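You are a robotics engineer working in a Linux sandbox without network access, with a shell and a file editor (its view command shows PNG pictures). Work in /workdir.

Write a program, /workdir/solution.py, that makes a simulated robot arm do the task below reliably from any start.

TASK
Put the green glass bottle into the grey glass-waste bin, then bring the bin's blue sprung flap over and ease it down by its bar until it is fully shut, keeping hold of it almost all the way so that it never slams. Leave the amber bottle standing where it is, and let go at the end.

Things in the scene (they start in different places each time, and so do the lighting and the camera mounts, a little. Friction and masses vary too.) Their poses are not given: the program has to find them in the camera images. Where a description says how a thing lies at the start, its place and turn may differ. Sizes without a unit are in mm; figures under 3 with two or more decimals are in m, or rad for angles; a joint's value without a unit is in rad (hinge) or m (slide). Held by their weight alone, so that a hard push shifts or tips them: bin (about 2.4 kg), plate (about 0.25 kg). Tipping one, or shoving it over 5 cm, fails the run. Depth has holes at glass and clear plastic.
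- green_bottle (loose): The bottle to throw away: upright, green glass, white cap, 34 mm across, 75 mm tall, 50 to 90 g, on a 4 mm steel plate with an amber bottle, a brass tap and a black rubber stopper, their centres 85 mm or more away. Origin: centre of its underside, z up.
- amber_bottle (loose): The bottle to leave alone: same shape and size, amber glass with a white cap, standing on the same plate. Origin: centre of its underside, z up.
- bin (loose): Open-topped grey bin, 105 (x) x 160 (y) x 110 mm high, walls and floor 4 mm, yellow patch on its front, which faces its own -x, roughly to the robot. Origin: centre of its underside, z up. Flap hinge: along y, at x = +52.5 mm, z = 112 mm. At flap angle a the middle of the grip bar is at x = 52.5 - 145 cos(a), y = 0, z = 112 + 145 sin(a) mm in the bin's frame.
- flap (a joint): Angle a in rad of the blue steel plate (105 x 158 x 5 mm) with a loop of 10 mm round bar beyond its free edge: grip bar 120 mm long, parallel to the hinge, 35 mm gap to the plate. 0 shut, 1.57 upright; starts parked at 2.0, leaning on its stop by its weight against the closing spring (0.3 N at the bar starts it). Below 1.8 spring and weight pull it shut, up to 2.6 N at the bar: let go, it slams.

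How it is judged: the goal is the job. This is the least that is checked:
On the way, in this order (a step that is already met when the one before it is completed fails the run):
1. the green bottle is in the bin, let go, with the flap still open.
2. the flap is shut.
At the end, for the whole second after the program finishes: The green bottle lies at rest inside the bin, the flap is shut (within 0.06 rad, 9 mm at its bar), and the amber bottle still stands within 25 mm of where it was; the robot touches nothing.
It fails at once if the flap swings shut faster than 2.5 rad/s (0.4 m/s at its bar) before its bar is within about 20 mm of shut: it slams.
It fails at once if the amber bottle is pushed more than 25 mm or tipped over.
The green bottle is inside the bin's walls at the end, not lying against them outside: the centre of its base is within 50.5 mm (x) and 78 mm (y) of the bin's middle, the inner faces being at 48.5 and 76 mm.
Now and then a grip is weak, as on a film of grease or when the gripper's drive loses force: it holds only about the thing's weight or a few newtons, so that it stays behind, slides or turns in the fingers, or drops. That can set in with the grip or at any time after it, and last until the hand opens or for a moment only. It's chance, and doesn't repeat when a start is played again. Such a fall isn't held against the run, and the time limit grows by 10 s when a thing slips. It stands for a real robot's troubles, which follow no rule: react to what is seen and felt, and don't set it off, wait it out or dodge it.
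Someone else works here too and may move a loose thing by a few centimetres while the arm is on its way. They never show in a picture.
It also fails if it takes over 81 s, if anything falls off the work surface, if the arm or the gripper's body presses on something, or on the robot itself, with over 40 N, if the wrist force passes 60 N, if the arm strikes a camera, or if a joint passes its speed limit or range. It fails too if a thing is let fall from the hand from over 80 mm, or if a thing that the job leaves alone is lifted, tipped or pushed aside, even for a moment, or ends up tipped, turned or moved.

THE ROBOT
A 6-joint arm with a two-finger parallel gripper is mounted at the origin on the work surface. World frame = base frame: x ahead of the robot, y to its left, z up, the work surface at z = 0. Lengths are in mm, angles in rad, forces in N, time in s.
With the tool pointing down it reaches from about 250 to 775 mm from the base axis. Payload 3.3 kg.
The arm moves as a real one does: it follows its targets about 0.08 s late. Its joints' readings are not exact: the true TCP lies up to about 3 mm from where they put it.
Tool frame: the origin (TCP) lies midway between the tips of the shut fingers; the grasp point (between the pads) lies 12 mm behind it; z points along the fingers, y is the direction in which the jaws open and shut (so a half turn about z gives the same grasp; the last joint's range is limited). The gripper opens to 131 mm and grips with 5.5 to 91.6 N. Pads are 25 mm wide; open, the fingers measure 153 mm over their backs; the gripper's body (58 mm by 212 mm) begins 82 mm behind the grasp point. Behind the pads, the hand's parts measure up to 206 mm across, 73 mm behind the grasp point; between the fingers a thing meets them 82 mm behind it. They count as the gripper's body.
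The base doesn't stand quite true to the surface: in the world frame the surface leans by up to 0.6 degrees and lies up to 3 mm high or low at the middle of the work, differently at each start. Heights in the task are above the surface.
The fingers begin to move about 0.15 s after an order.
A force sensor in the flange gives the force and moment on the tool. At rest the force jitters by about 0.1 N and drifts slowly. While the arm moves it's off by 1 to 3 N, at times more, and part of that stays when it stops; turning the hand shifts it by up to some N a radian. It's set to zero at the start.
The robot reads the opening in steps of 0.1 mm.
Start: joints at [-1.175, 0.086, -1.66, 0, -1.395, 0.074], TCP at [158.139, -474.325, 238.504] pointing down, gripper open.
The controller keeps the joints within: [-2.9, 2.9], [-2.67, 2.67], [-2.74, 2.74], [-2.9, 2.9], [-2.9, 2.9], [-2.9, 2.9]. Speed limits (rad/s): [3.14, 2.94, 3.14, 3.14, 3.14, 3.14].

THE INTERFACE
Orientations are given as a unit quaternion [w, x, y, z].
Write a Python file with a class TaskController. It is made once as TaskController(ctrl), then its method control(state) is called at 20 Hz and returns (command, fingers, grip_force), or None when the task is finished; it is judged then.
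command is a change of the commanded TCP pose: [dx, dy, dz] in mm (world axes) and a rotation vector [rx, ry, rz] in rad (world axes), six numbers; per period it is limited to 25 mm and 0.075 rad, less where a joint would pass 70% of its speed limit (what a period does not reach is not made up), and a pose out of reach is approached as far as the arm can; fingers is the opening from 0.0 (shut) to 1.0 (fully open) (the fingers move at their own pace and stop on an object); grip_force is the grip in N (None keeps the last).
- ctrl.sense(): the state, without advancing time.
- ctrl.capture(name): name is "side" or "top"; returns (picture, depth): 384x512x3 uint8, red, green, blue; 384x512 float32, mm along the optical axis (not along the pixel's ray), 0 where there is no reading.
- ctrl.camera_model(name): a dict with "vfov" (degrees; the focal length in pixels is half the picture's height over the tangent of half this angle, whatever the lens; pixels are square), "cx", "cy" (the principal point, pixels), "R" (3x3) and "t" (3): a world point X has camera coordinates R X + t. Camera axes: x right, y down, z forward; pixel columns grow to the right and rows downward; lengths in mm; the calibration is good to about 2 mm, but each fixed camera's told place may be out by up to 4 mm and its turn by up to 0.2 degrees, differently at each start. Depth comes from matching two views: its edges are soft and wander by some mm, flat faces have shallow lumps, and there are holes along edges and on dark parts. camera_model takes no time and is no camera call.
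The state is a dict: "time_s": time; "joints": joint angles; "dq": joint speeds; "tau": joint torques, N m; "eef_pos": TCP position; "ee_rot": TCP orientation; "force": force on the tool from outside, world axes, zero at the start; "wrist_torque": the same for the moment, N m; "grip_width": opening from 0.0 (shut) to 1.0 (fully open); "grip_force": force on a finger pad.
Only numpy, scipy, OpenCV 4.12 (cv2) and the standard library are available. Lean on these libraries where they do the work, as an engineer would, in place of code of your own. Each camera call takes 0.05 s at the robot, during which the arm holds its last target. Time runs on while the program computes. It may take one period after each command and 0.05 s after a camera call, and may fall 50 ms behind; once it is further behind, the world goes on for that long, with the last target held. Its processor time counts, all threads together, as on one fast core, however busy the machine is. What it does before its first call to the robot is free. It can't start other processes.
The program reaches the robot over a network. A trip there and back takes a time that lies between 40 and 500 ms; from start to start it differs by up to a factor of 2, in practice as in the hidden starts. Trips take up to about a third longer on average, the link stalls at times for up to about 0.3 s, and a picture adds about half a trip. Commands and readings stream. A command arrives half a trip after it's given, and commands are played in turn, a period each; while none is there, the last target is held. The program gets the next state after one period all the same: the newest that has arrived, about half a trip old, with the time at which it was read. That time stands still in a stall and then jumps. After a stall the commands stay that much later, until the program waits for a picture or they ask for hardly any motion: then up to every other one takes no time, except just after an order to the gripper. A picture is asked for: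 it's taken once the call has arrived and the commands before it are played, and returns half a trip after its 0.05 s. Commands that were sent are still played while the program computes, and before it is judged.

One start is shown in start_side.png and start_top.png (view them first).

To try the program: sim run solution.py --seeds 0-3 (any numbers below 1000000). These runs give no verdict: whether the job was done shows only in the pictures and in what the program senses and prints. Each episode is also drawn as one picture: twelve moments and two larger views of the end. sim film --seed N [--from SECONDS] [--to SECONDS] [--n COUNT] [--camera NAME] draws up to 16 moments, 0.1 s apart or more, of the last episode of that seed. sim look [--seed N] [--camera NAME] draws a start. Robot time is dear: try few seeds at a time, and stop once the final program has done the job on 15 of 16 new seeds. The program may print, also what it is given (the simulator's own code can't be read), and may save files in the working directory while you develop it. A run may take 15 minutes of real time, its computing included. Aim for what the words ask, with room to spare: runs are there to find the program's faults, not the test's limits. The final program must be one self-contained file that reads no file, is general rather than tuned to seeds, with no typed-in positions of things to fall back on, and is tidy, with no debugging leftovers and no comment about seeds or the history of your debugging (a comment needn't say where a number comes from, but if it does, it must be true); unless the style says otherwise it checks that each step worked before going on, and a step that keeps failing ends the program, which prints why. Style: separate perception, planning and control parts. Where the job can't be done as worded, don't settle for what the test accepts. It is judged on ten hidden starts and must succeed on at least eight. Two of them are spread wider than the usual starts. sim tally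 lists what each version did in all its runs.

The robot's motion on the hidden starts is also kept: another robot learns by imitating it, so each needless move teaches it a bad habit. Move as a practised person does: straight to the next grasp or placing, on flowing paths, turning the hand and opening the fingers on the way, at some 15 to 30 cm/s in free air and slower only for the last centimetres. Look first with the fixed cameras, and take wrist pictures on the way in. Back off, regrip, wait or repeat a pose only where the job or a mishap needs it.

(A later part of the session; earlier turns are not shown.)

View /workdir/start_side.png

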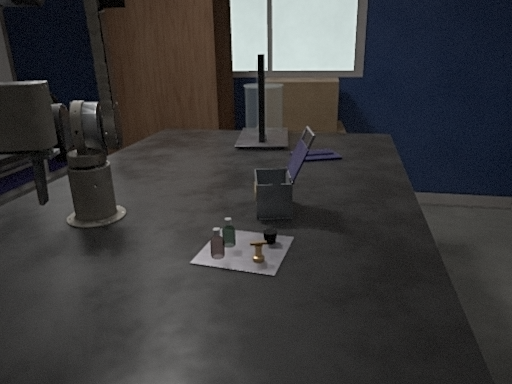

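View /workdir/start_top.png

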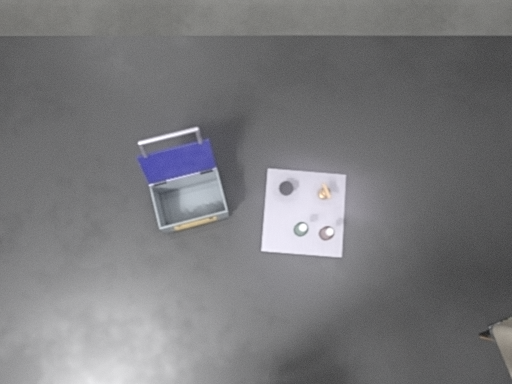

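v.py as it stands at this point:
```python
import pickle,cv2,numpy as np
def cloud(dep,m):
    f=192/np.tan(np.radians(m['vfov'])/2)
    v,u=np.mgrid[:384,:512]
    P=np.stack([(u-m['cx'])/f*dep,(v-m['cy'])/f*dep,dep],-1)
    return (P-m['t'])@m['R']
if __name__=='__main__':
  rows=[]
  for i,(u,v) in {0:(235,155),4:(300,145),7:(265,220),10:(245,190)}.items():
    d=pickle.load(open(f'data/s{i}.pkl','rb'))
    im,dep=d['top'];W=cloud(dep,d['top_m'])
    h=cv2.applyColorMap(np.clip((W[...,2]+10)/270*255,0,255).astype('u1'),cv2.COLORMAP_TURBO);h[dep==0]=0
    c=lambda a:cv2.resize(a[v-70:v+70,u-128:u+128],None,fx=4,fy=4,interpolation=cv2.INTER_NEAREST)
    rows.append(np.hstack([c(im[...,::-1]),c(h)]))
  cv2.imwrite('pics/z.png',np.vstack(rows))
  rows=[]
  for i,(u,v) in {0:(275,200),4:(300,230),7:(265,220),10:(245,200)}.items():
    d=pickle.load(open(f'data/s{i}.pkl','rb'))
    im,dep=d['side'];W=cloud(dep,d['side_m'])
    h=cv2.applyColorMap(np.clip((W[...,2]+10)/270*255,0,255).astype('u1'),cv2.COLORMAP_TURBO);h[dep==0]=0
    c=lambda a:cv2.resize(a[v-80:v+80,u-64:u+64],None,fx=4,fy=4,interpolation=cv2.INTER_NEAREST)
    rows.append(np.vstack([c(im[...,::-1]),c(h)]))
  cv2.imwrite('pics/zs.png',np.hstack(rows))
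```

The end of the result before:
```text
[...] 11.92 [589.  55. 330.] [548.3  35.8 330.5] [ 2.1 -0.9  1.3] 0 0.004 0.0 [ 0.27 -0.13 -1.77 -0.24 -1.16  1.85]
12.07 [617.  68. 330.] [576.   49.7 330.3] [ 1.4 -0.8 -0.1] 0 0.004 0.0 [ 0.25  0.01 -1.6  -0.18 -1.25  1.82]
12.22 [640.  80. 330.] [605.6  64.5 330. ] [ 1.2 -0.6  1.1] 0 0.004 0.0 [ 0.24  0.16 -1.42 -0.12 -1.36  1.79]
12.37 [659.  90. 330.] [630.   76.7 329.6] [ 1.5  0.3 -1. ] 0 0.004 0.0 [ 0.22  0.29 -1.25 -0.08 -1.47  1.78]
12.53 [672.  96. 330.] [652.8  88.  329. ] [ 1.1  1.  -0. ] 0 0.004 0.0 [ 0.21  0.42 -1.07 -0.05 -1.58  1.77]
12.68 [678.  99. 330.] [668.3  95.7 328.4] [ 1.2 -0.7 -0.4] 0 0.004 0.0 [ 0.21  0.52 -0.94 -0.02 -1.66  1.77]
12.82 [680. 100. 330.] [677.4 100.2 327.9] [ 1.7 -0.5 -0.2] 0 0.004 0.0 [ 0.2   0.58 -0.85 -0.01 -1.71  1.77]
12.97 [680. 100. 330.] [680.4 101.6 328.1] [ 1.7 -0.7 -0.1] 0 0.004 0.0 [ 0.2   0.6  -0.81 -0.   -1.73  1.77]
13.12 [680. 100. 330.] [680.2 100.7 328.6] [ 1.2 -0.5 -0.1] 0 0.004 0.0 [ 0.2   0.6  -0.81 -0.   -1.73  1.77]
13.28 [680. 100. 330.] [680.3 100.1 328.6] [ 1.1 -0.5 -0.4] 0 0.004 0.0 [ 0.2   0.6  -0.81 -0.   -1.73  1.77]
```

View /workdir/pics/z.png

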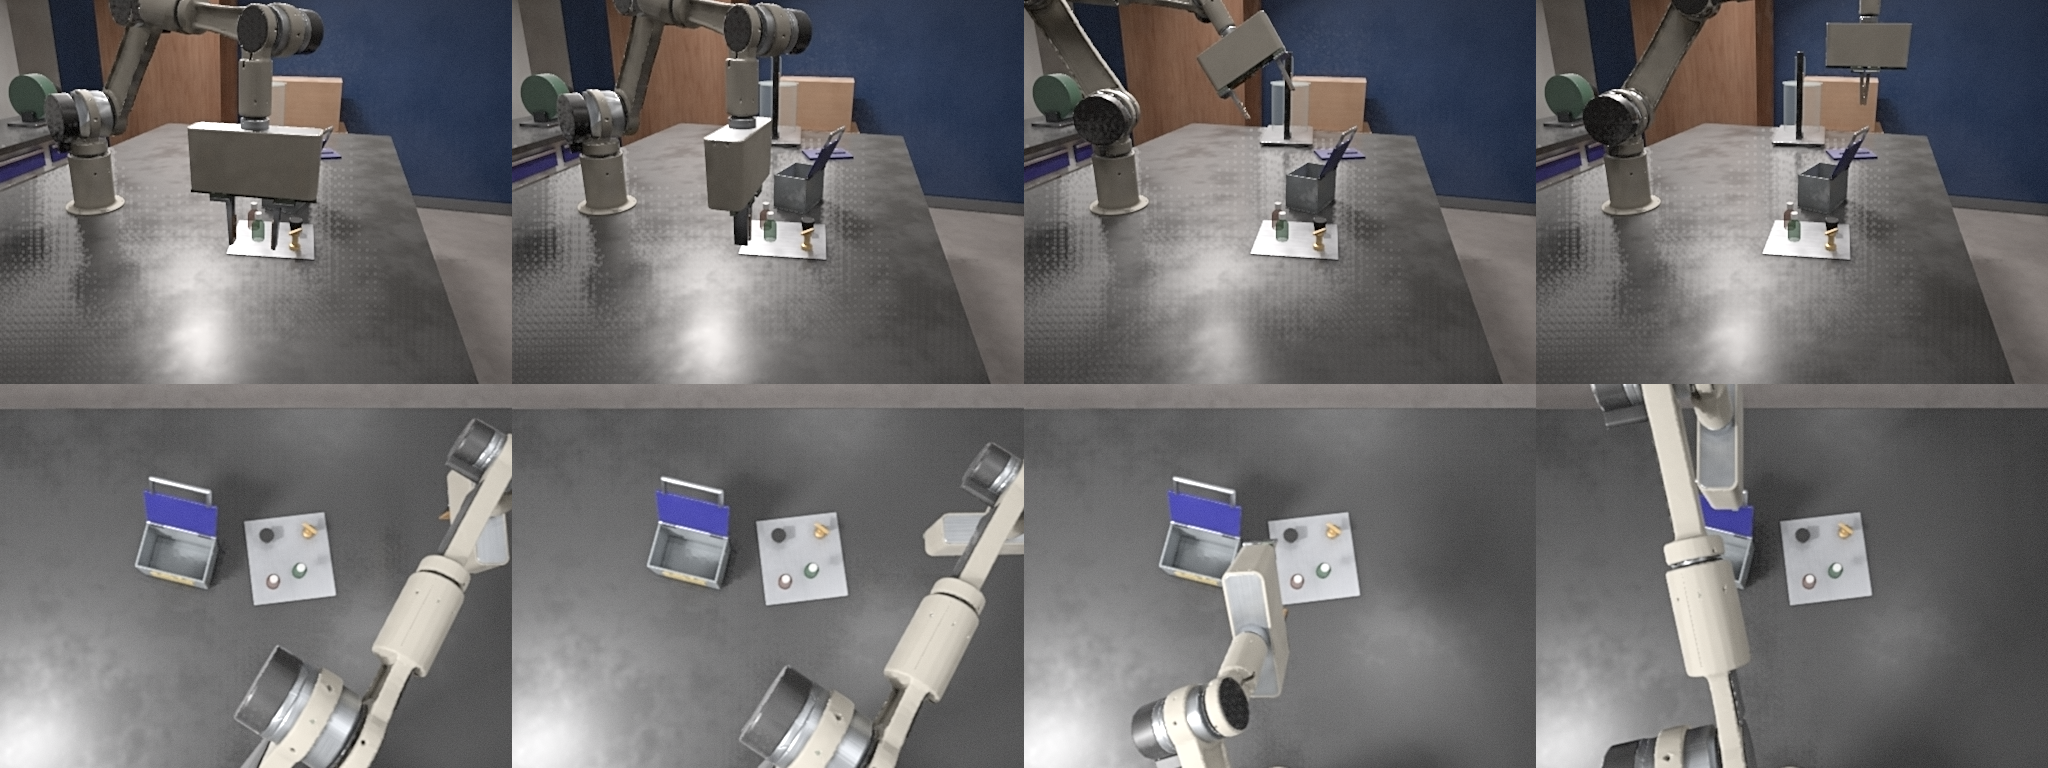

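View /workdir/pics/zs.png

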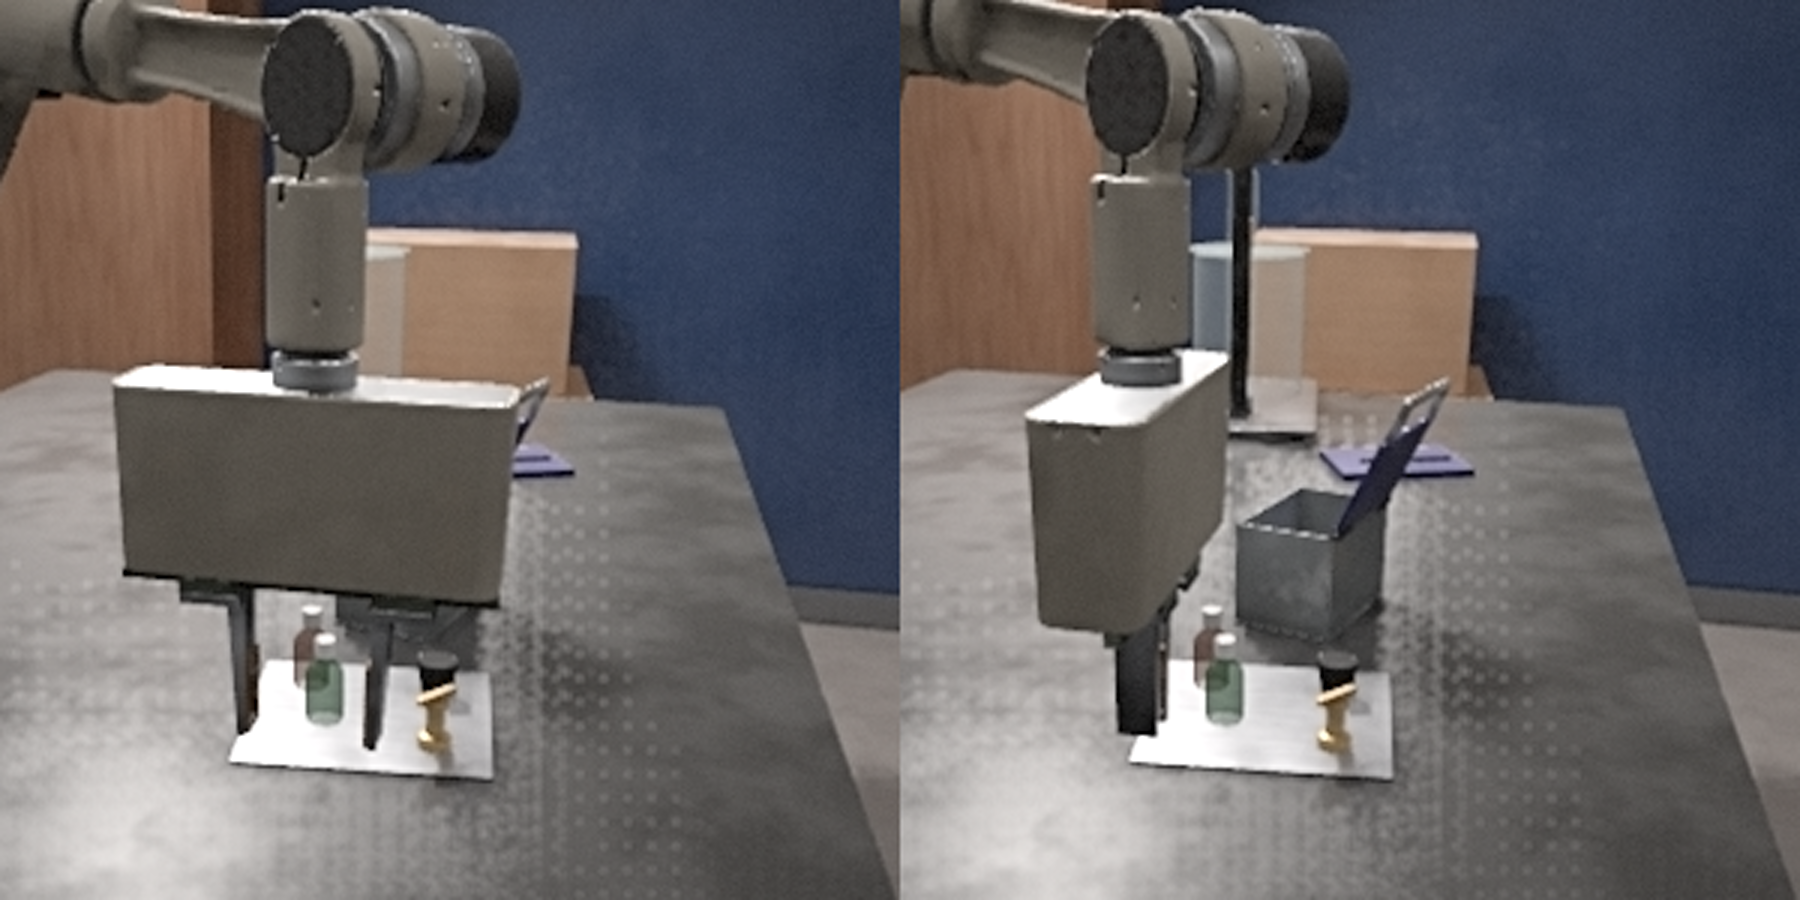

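```bash
cd /workdir; cat > p.py <<'E'
import pickle,cv2,numpy as np
from v import cloud
np.set_printoptions(suppress=True,precision=2,linewidth=170)
for i in range(12):
    d=pickle.load(open(f'data/s{i}.pkl','rb'));o=[]
    for n in('top','side'):
        im,dep=d[n];W=cloud(dep,d[n+'_m'])
        m=(dep>0)&(W[...,0]>250)&(W[...,0]<750)&(abs(W[...,1])<400)&(abs(W[...,2])<25)
        P=W[m];A=np.c_[np.ones(len(P)),(P[:,0]-500)/100,P[:,1]/100];k=np.ones(len(P),bool)
        for _ in range(4):
            c=np.linalg.lstsq(A[k],P[k,2],rcond=None)[0];r=P[:,2]-A@c;k=abs(r)<2.5*r[k].std()
        o+=[c,round(r[k].std(),1)]
    im,dep=d['top'];W=cloud(dep,d['top_m']);f=im.astype(float)
    b=(f[...,2]-f[...,:2].max(-1))/(f[...,2]+10)
    m=(b>.2)&(dep>0)&(W[...,2]>90)
    print(i,*o,W[m].mean(0),m.sum(),np.median(b[m]).round(2),-d['top_m']['R'].T@d['top_m']['t'])
    # glass
    hole=cv2.morphologyEx((dep==0).astype('u1'),cv2.MORPH_OPEN,np.ones((2,2)))
    n,L,S,C=cv2.connectedComponentsWithStats(hole)
    for j in range(1,n):
        if S[j,4]>40:
            c=np.median(f[L==j],0);print('    ',S[j],c,((c[1]-c[0])/c.mean()).round(3),((c[1]-c[2])/c.mean()).round(3))
E
python3 p.py
```

```text
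0 [4.46 0.29 0.7 ] 3.2 [ 5.21 -0.17  0.49] 2.7 [647.57 157.01 168.2 ] 2007 0.51 [ 347.38    0.33 1223.42]
     [  7  19  96  10 617] [120. 117. 116.] -0.025 0.008
     [115  18 145  13 970] [112.5 110.  110. ] -0.023 0.0
     [ 265   19  186   11 1277] [129. 127. 127.] -0.016 0.0
     [464  19  48   9 328] [123.5 120.5 119. ] -0.025 0.012
     [ 142   91   79   64 1218] [110. 110. 142.] 0.0 -0.265
     [134 158  54  37 309] [194. 194. 182.] 0.0 0.063
     [204 181   6  14  46] [169.  173.  176.5] 0.023 -0.02
     [293 180  15  16 156] [143. 160. 148.] 0.113 0.08
     [267 190  14  17 139] [173. 161. 158.] -0.073 0.018
     [192 194  10   8  49] [171. 172. 171.] 0.006 0.006
     [484 318  28  38 275] [92. 90. 89.] -0.022 0.011
1 [-2.6  -0.92  0.53] 3.3 [-4.19 -0.87 -0.14] 2.5 [505.52 -24.35 155.34] 1703 0.51 [ 342.44   17.63 1244.7 ]
     [ 147   23  306   16 1960] [118. 118. 117.] 0.0 0.008
     [462  22  50   9 272] [92.  93.  90.5] 0.011 0.027
     [ 26  29  44  12 355] [104. 104. 102.] 0.0 0.019
     [ 73  29  69  11 473] [107. 108. 107.] 0.009 0.009
     [  0  32  23   7 110] [104. 104. 101.] 0.0 0.029
     [ 234  162   67   73 1120] [114. 115. 155.] 0.008 -0.312
     [302 195  12  27  90] [170.5 173.5 188.5] 0.017 -0.085
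     [152 202  16  16 151] [139. 159. 147.] 0.135 0.081
     [270 208  11   6  46] [188. 192. 201.] 0.021 -0.046
     [268 242  47  16 150] [210. 209. 196.] -0.005 0.063
     [144 249  17  15 156] [172.5 157.5 152. ] -0.093 0.034
     [246 252  18  11  64] [185.5 188.  191. ] 0.013 -0.016
     [487 311  25  25 191] [109. 108. 106.] -0.009 0.019
     [498 334  14  20 110] [156.  153.  145.5] -0.02 0.05
2 [5.16 0.33 0.61] 3.2 [-2.61  0.34  0.68] 2.7 [496.49  30.77 166.27] 1844 0.5 [ 339.62   26.22 1245.72]
     [   0   16  355   19 2456] [117. 117. 118.] 0.0 -0.009
     [358  26 140  15 979] [115. 115. 117.] 0.0 -0.017
     [497  32  15   7  74] [88. 88. 89.] 0.0 -0.011
     [213 164  41  26 434] [104.  104.  126.5] 0.0 -0.202
     [248 173  35  28 396] [101.  101.5 114.5] 0.005 -0.123
     [204 178   7  18  62] [ 90.5  91.  131. ] 0.005 -0.384
     [326 199  16  15 139] [122. 102.  98.] -0.186 0.037
     [366 216  17  15 156] [121. 134. 127.] 0.102 0.055
     [194 218  10  27  94] [161.5 167.  171. ] 0.033 -0.024
     [268 229   7  10  44] [77.  80.  82.5] 0.038 -0.031
     [200 250  30   8 120] [154.  155.5 154.5] 0.01 0.006
     [478 315  32  31 273] [90. 87. 87.] -0.034 0.0
     [496 346   9  18 102] [135.5 133.  128. ] -0.019 0.038
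     [506 369   6  13  55] [107. 105. 101.] -0.019 0.038
3 [ 3.19 -0.69 -0.3 ] 3.4 [ 5.98 -1.03 -0.03] 2.7 [572.84  74.54 161.3 ] 1842 0.51 [ 340.13    6.35 1251.69]
     [  9  26 118  11 739] [128. 127. 125.] -0.008 0.016
     [333  27  31  13 208] [102.  101.5 101. ] -0.005 0.005
     [ 128   28  203   13 1451] [102. 102. 101.] 0.0 0.01
     [366  29  32   9 194] [101.  100.5  99. ] -0.005 0.015
     [489  29  23   8 142] [134. 134. 130.] 0.0 0.03
     [403  30  83  11 511] [103. 103. 101.] 0.0 0.02
     [ 192  130   68   42 1023] [ 87.  86. 112.] -0.011 -0.274
     [259 145  10  23 111] [102. 101. 113.] -0.009 -0.114
     [188 179   6  14  47] [115. 117. 120.] 0.017 -0.026
     [199 179  10   7  47] [125. 130. 134.] 0.039 -0.031
     [347 185  18  16 153] [163. 183. 172.] 0.116 0.064
     [255 196   8  22 110] [140.5 144.  147.5] 0.024 -0.024
     [189 216  37  12 222] [155.5 150.  148. ] -0.036 0.013
     [241 218  18  16 108] [154.  157.5 160.5] 0.022 -0.019
     [325 227  15  15 122] [190.5 174.5 175.5] -0.089 -0.006
     [488 322  24  45 332] [121. 119. 118.] -0.017 0.008
4 [-4.21  0.39  0.82] 3.3 [4.08 0.16 0.9 ] 2.5 [ 668.22 -286.09  154.82] 2187 0.54 [ 341.28   18.84 1234.01]
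     [ 304   19  208   10 1289] [91. 91. 91.] 0.0 0.0
     [  0  20  82  10 533] [92. 92. 92.] 0.0 0.0
     [  87   20  216   10 1260] [98. 98. 98.] 0.0 0.0
     [370  82  10   6  43] [154. 153. 160.] -0.006 -0.045
     [375  83  56  64 763] [ 76.  76. 104.] 0.0 -0.328
     [345 102   9  22  68] [ 79.5  80.5 128. ] 0.01 -0.495
     [339 147   6  26  83] [154. 157. 164.] 0.019 -0.044
     [228 149  13  15 130] [125.  136.5 132. ] 0.088 0.034
     [408 155   4  26  79] [151. 154. 160.] 0.019 -0.039
     [200 163  14  16 151] [135. 124. 126.] -0.086 -0.016
     [357 175  28   5  69] [152. 149. 135.] -0.021 0.096
     [387 176  15   5  54] [143.  143.5 147.5] 0.003 -0.028
     [486 308  26  29 211] [91. 89. 86.] -0.023 0.034
     [501 336  11  20  87] [82. 82. 81.] 0.0 0.012
5 [-2.1   1.21  0.18] 3.4 [-9.69  1.01 -0.14] 2.4 [ 639.84 -105.21  162.04] 1991 0.47 [ 342.71   14.36 1243.92]
     [   3    9  162   14 1005] [161. 161. 161.] 0.0 0.0
     [169  13  41  11 300] [130.  130.5 131. ] 0.004 -0.004
     [214  13 131  11 877] [127. 127. 127.] 0.0 0.0
     [351  14  94  12 643] [116. 116. 116.] 0.0 0.0
     [450  17  62  10 392] [84. 83. 84.] -0.012 -0.012
     [278  94  81  32 885] [95. 95. 99.] 0.0 -0.042
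     [302 110  33   6 124] [ 68.  69. 106.] 0.012 -0.457
     [346 147   4  23  67] [139. 141. 144.] 0.014 -0.021
     [332 174  21  19 120] [86.5 87.5 87.5] 0.011 0.0
     [159 180  16  15 134] [166.  154.  155.5] -0.076 -0.009
     [282 186  26   5  88] [136.5 134.  129.5] -0.019 0.034
     [195 193  15  15 138] [147.5 152.5 151. ] 0.033 0.01
     [494 315  18  27 200] [76. 74. 73.] -0.027 0.013
6 [ 2.57 -0.33 -0.04] 3.4 [ 2.28 -0.33 -0.48] 2.4 [619.51 186.07 160.85] 2043 0.52 [ 367.4    28.05 1237.86]
     [   0   12  178   14 1048] [77. 79. 82.] 0.025 -0.038
     [179  19 116  10 587] [ 94.  96. 100.] 0.021 -0.041
     [ 299   24  169   12 1003] [90. 92. 95.] 0.022 -0.032
     [478  30  34   8 186] [84. 86. 90.] 0.023 -0.046
     [126 104  79  27 927] [ 99. 100. 131.] 0.009 -0.282
     [201 132   6  14  58] [ 92.  93. 147.] 0.009 -0.488
     [132 143   9  37 111] [114. 116. 147.] 0.016 -0.247
     [338 152  17  16 154] [156. 144. 142.] -0.081 0.014
     [201 161  12  38 187] [136. 138. 141.] 0.014 -0.022
     [138 189   8  15  66] [136.  138.5 142.5] 0.018 -0.029
     [320 189  17  15 140] [135. 150. 144.] 0.105 0.042
     [476 323  36  61 471] [119. 119. 117.] 0.0 0.017
7 [ 0.28 -0.91 -0.16] 3.3 [ 2.79 -0.55  0.17] 2.5 [511.03 123.41 161.87] 1676 0.48 [ 377.92    0.8  1239.08]
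     [  0  22  68   9 404] [92. 91. 90.] -0.011 0.011
     [  69   23  296   10 1752] [98. 97. 94.] -0.01 0.031
     [374  23 118  11 720] [88. 87. 86.] -0.011 0.011
     [495  27  17   8  96] [76. 76. 75.] 0.0 0.013
     [ 156  167   82   47 1161] [100. 100. 140.] 0.0 -0.353
     [334 199  17  15 157] [182. 165. 167.] -0.099 -0.012
     [184 207  23   7  87] [196. 199. 208.] 0.015 -0.045
     [188 228  45  31 305] [152. 150. 150.] -0.013 0.0
     [327 253  17  14 142] [185.5 192.5 191.5] 0.037 0.005
     [497 325  15  10  79] [92. 92. 88.] 0.0 0.044
     [482 345  30  39 270] [124.5 119.  114.5] -0.046 0.038
8 [ 1.84 -0.31 -0.53] 3.3 [-2.43 -0.91 -0.13] 2.2 [ 711.25 -212.48  160.03] 2116 0.53 [ 348.58   20.25 1247.46]
     [465  20  47  12 338] [107.5 107.  105. ] -0.005 0.019
     [367  22  97  10 673] [102. 101. 100.] -0.01 0.01
     [   0   24  363   17 2533] [113. 112. 111.] -0.009 0.009
     [315  69  74  30 837] [104. 104. 127.] 0.0 -0.206
     [364  83  13   5  48] [ 93.  93. 139.] 0.0 -0.425
     [380  97   9  27  86] [78.  78.  95.5] 0.0 -0.209
     [314 105   5  17  58] [ 84.  84. 144.] 0.0 -0.577
     [205 126  14  18 157] [149. 132. 126.] -0.125 0.044
     [260 151  14  17 157] [145. 159. 150.] 0.093 0.059
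     [318 154   9  18  89] [122. 125. 130.] 0.024 -0.04
     [498 309  14   8  59] [95. 95. 95.] 0.0 0.0
     [484 322  28  34 261] [94. 91. 87.] -0.033 0.044
9 [-3.    0.86  0.65] 3.3 [-0.17  0.76  0.94] 2.4 [ 617.85 -138.36  158.69] 2059 0.46 [ 323.68   -1.38 1227.4 ]
     [   0   18  211   14 1328] [177. 174. 176.] -0.017 -0.011
     [222  22  49  12 401] [189. 186. 188.] -0.016 -0.011
     [271  25  20   7 119] [163. 161. 164.] -0.012 -0.018
     [295  25  56  10 325] [148. 147. 149.] -0.007 -0.014
     [356  26  32   8 208] [135.5 133.5 135.5] -0.015 -0.015
     [394  27  11   6  55] [115. 114. 115.] -0.009 -0.009
     [408  26 104  10 643] [117. 116. 117.] -0.009 -0.009
     [289 105  37  48 350] [122. 122. 126.] 0.0 -0.032
     [327 109  46  38 629] [109. 108. 117.] -0.009 -0.081
     [309 124  16   6  60] [ 84.5  84.  134.5] -0.005 -0.5
     [357 156   8  22  66] [111. 111. 119.] 0.0 -0.07
     [283 172   7  28  88] [153.5 156.  160.5] 0.016 -0.029
     [182 181  16  16 162] [159.  171.5 165. ] 0.076 0.039
     [352 189   6  16  61] [152. 155. 158.] 0.019 -0.019
     [206 193  15  16 153] [171. 160. 159.] -0.067 0.006
     [307 200  24   7  98] [147.  149.  149.5] 0.013 -0.003
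     [495 327  17  23 150] [98. 95. 94.] -0.031 0.01
10 [-1.5  -0.76  0.68] 3.4 [ 6.57 -1.18  0.68] 2.6 [573.83 162.23 163.43] 1736 0.5 [ 376.28    4.32 1255.71]
     [   0    2  149   16 1049] [112. 110. 107.] -0.018 0.027
     [152   8 136  15 895] [103. 102. 102.] -0.01 0.0
     [291  14  75  11 473] [90. 89. 88.] -0.011 0.011
     [370  17  84  10 550] [88. 87. 86.] -0.011 0.011
     [467  20  45  10 288] [76. 75. 75.] -0.013 0.0
     [ 138  119   73   38 1012] [101. 101. 126.] 0.0 -0.229
     [210 145  10  28  97] [70. 70. 94.] 0.0 -0.308
     [142 164   6  11  41] [147. 149. 153.] 0.013 -0.027
     [316 172  17  15 149] [150. 136. 135.] -0.1 0.007
     [138 177  12  18 121] [109. 112. 116.] 0.027 -0.036
     [160 189  52  32 274] [170. 170. 168.] 0.0 0.012
     [135 197   6  13  54] [136. 139. 142.] 0.022 -0.022
     [145 205  14   6  59] [161. 161. 160.] 0.0 0.006
     [296 218  16  14 134] [148.  156.5 156. ] 0.055 0.003
     [470 314  42  60 532] [92.5 91.  89. ] -0.017 0.022
11 [-3.13  0.36 -0.49] 3.4 [ 1.85  0.73 -0.36] 2.8 [665.27  49.17 156.61] 1958 0.53 [ 334.29   13.61 1249.83]
     [ 240   23  272   13 1761] [127. 127. 126.] 0.0 0.008
     [208  25  20  11 153] [143. 142. 141.] -0.007 0.007
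     [  36   26  168   13 1112] [114. 113. 113.] -0.009 0.0
     [ 16  28  19   8 107] [144. 142. 141.] -0.014 0.007
     [ 0 33 10  7 63] [93. 92. 92.] -0.011 0.0
     [ 203   85   78   46 1207] [122. 123. 158.] 0.007 -0.261
     [326 132  15  19 163] [183. 156. 147.] -0.167 0.056
     [352 143  18  16 178] [161.  180.  166.5] 0.112 0.08
     [196 151  12  18 140] [148.  156.5 160. ] 0.055 -0.023
     [262 172   6  17  50] [156.  161.5 164.5] 0.034 -0.019
     [493 323  19  21 165] [143. 141. 138.] -0.014 0.021
```

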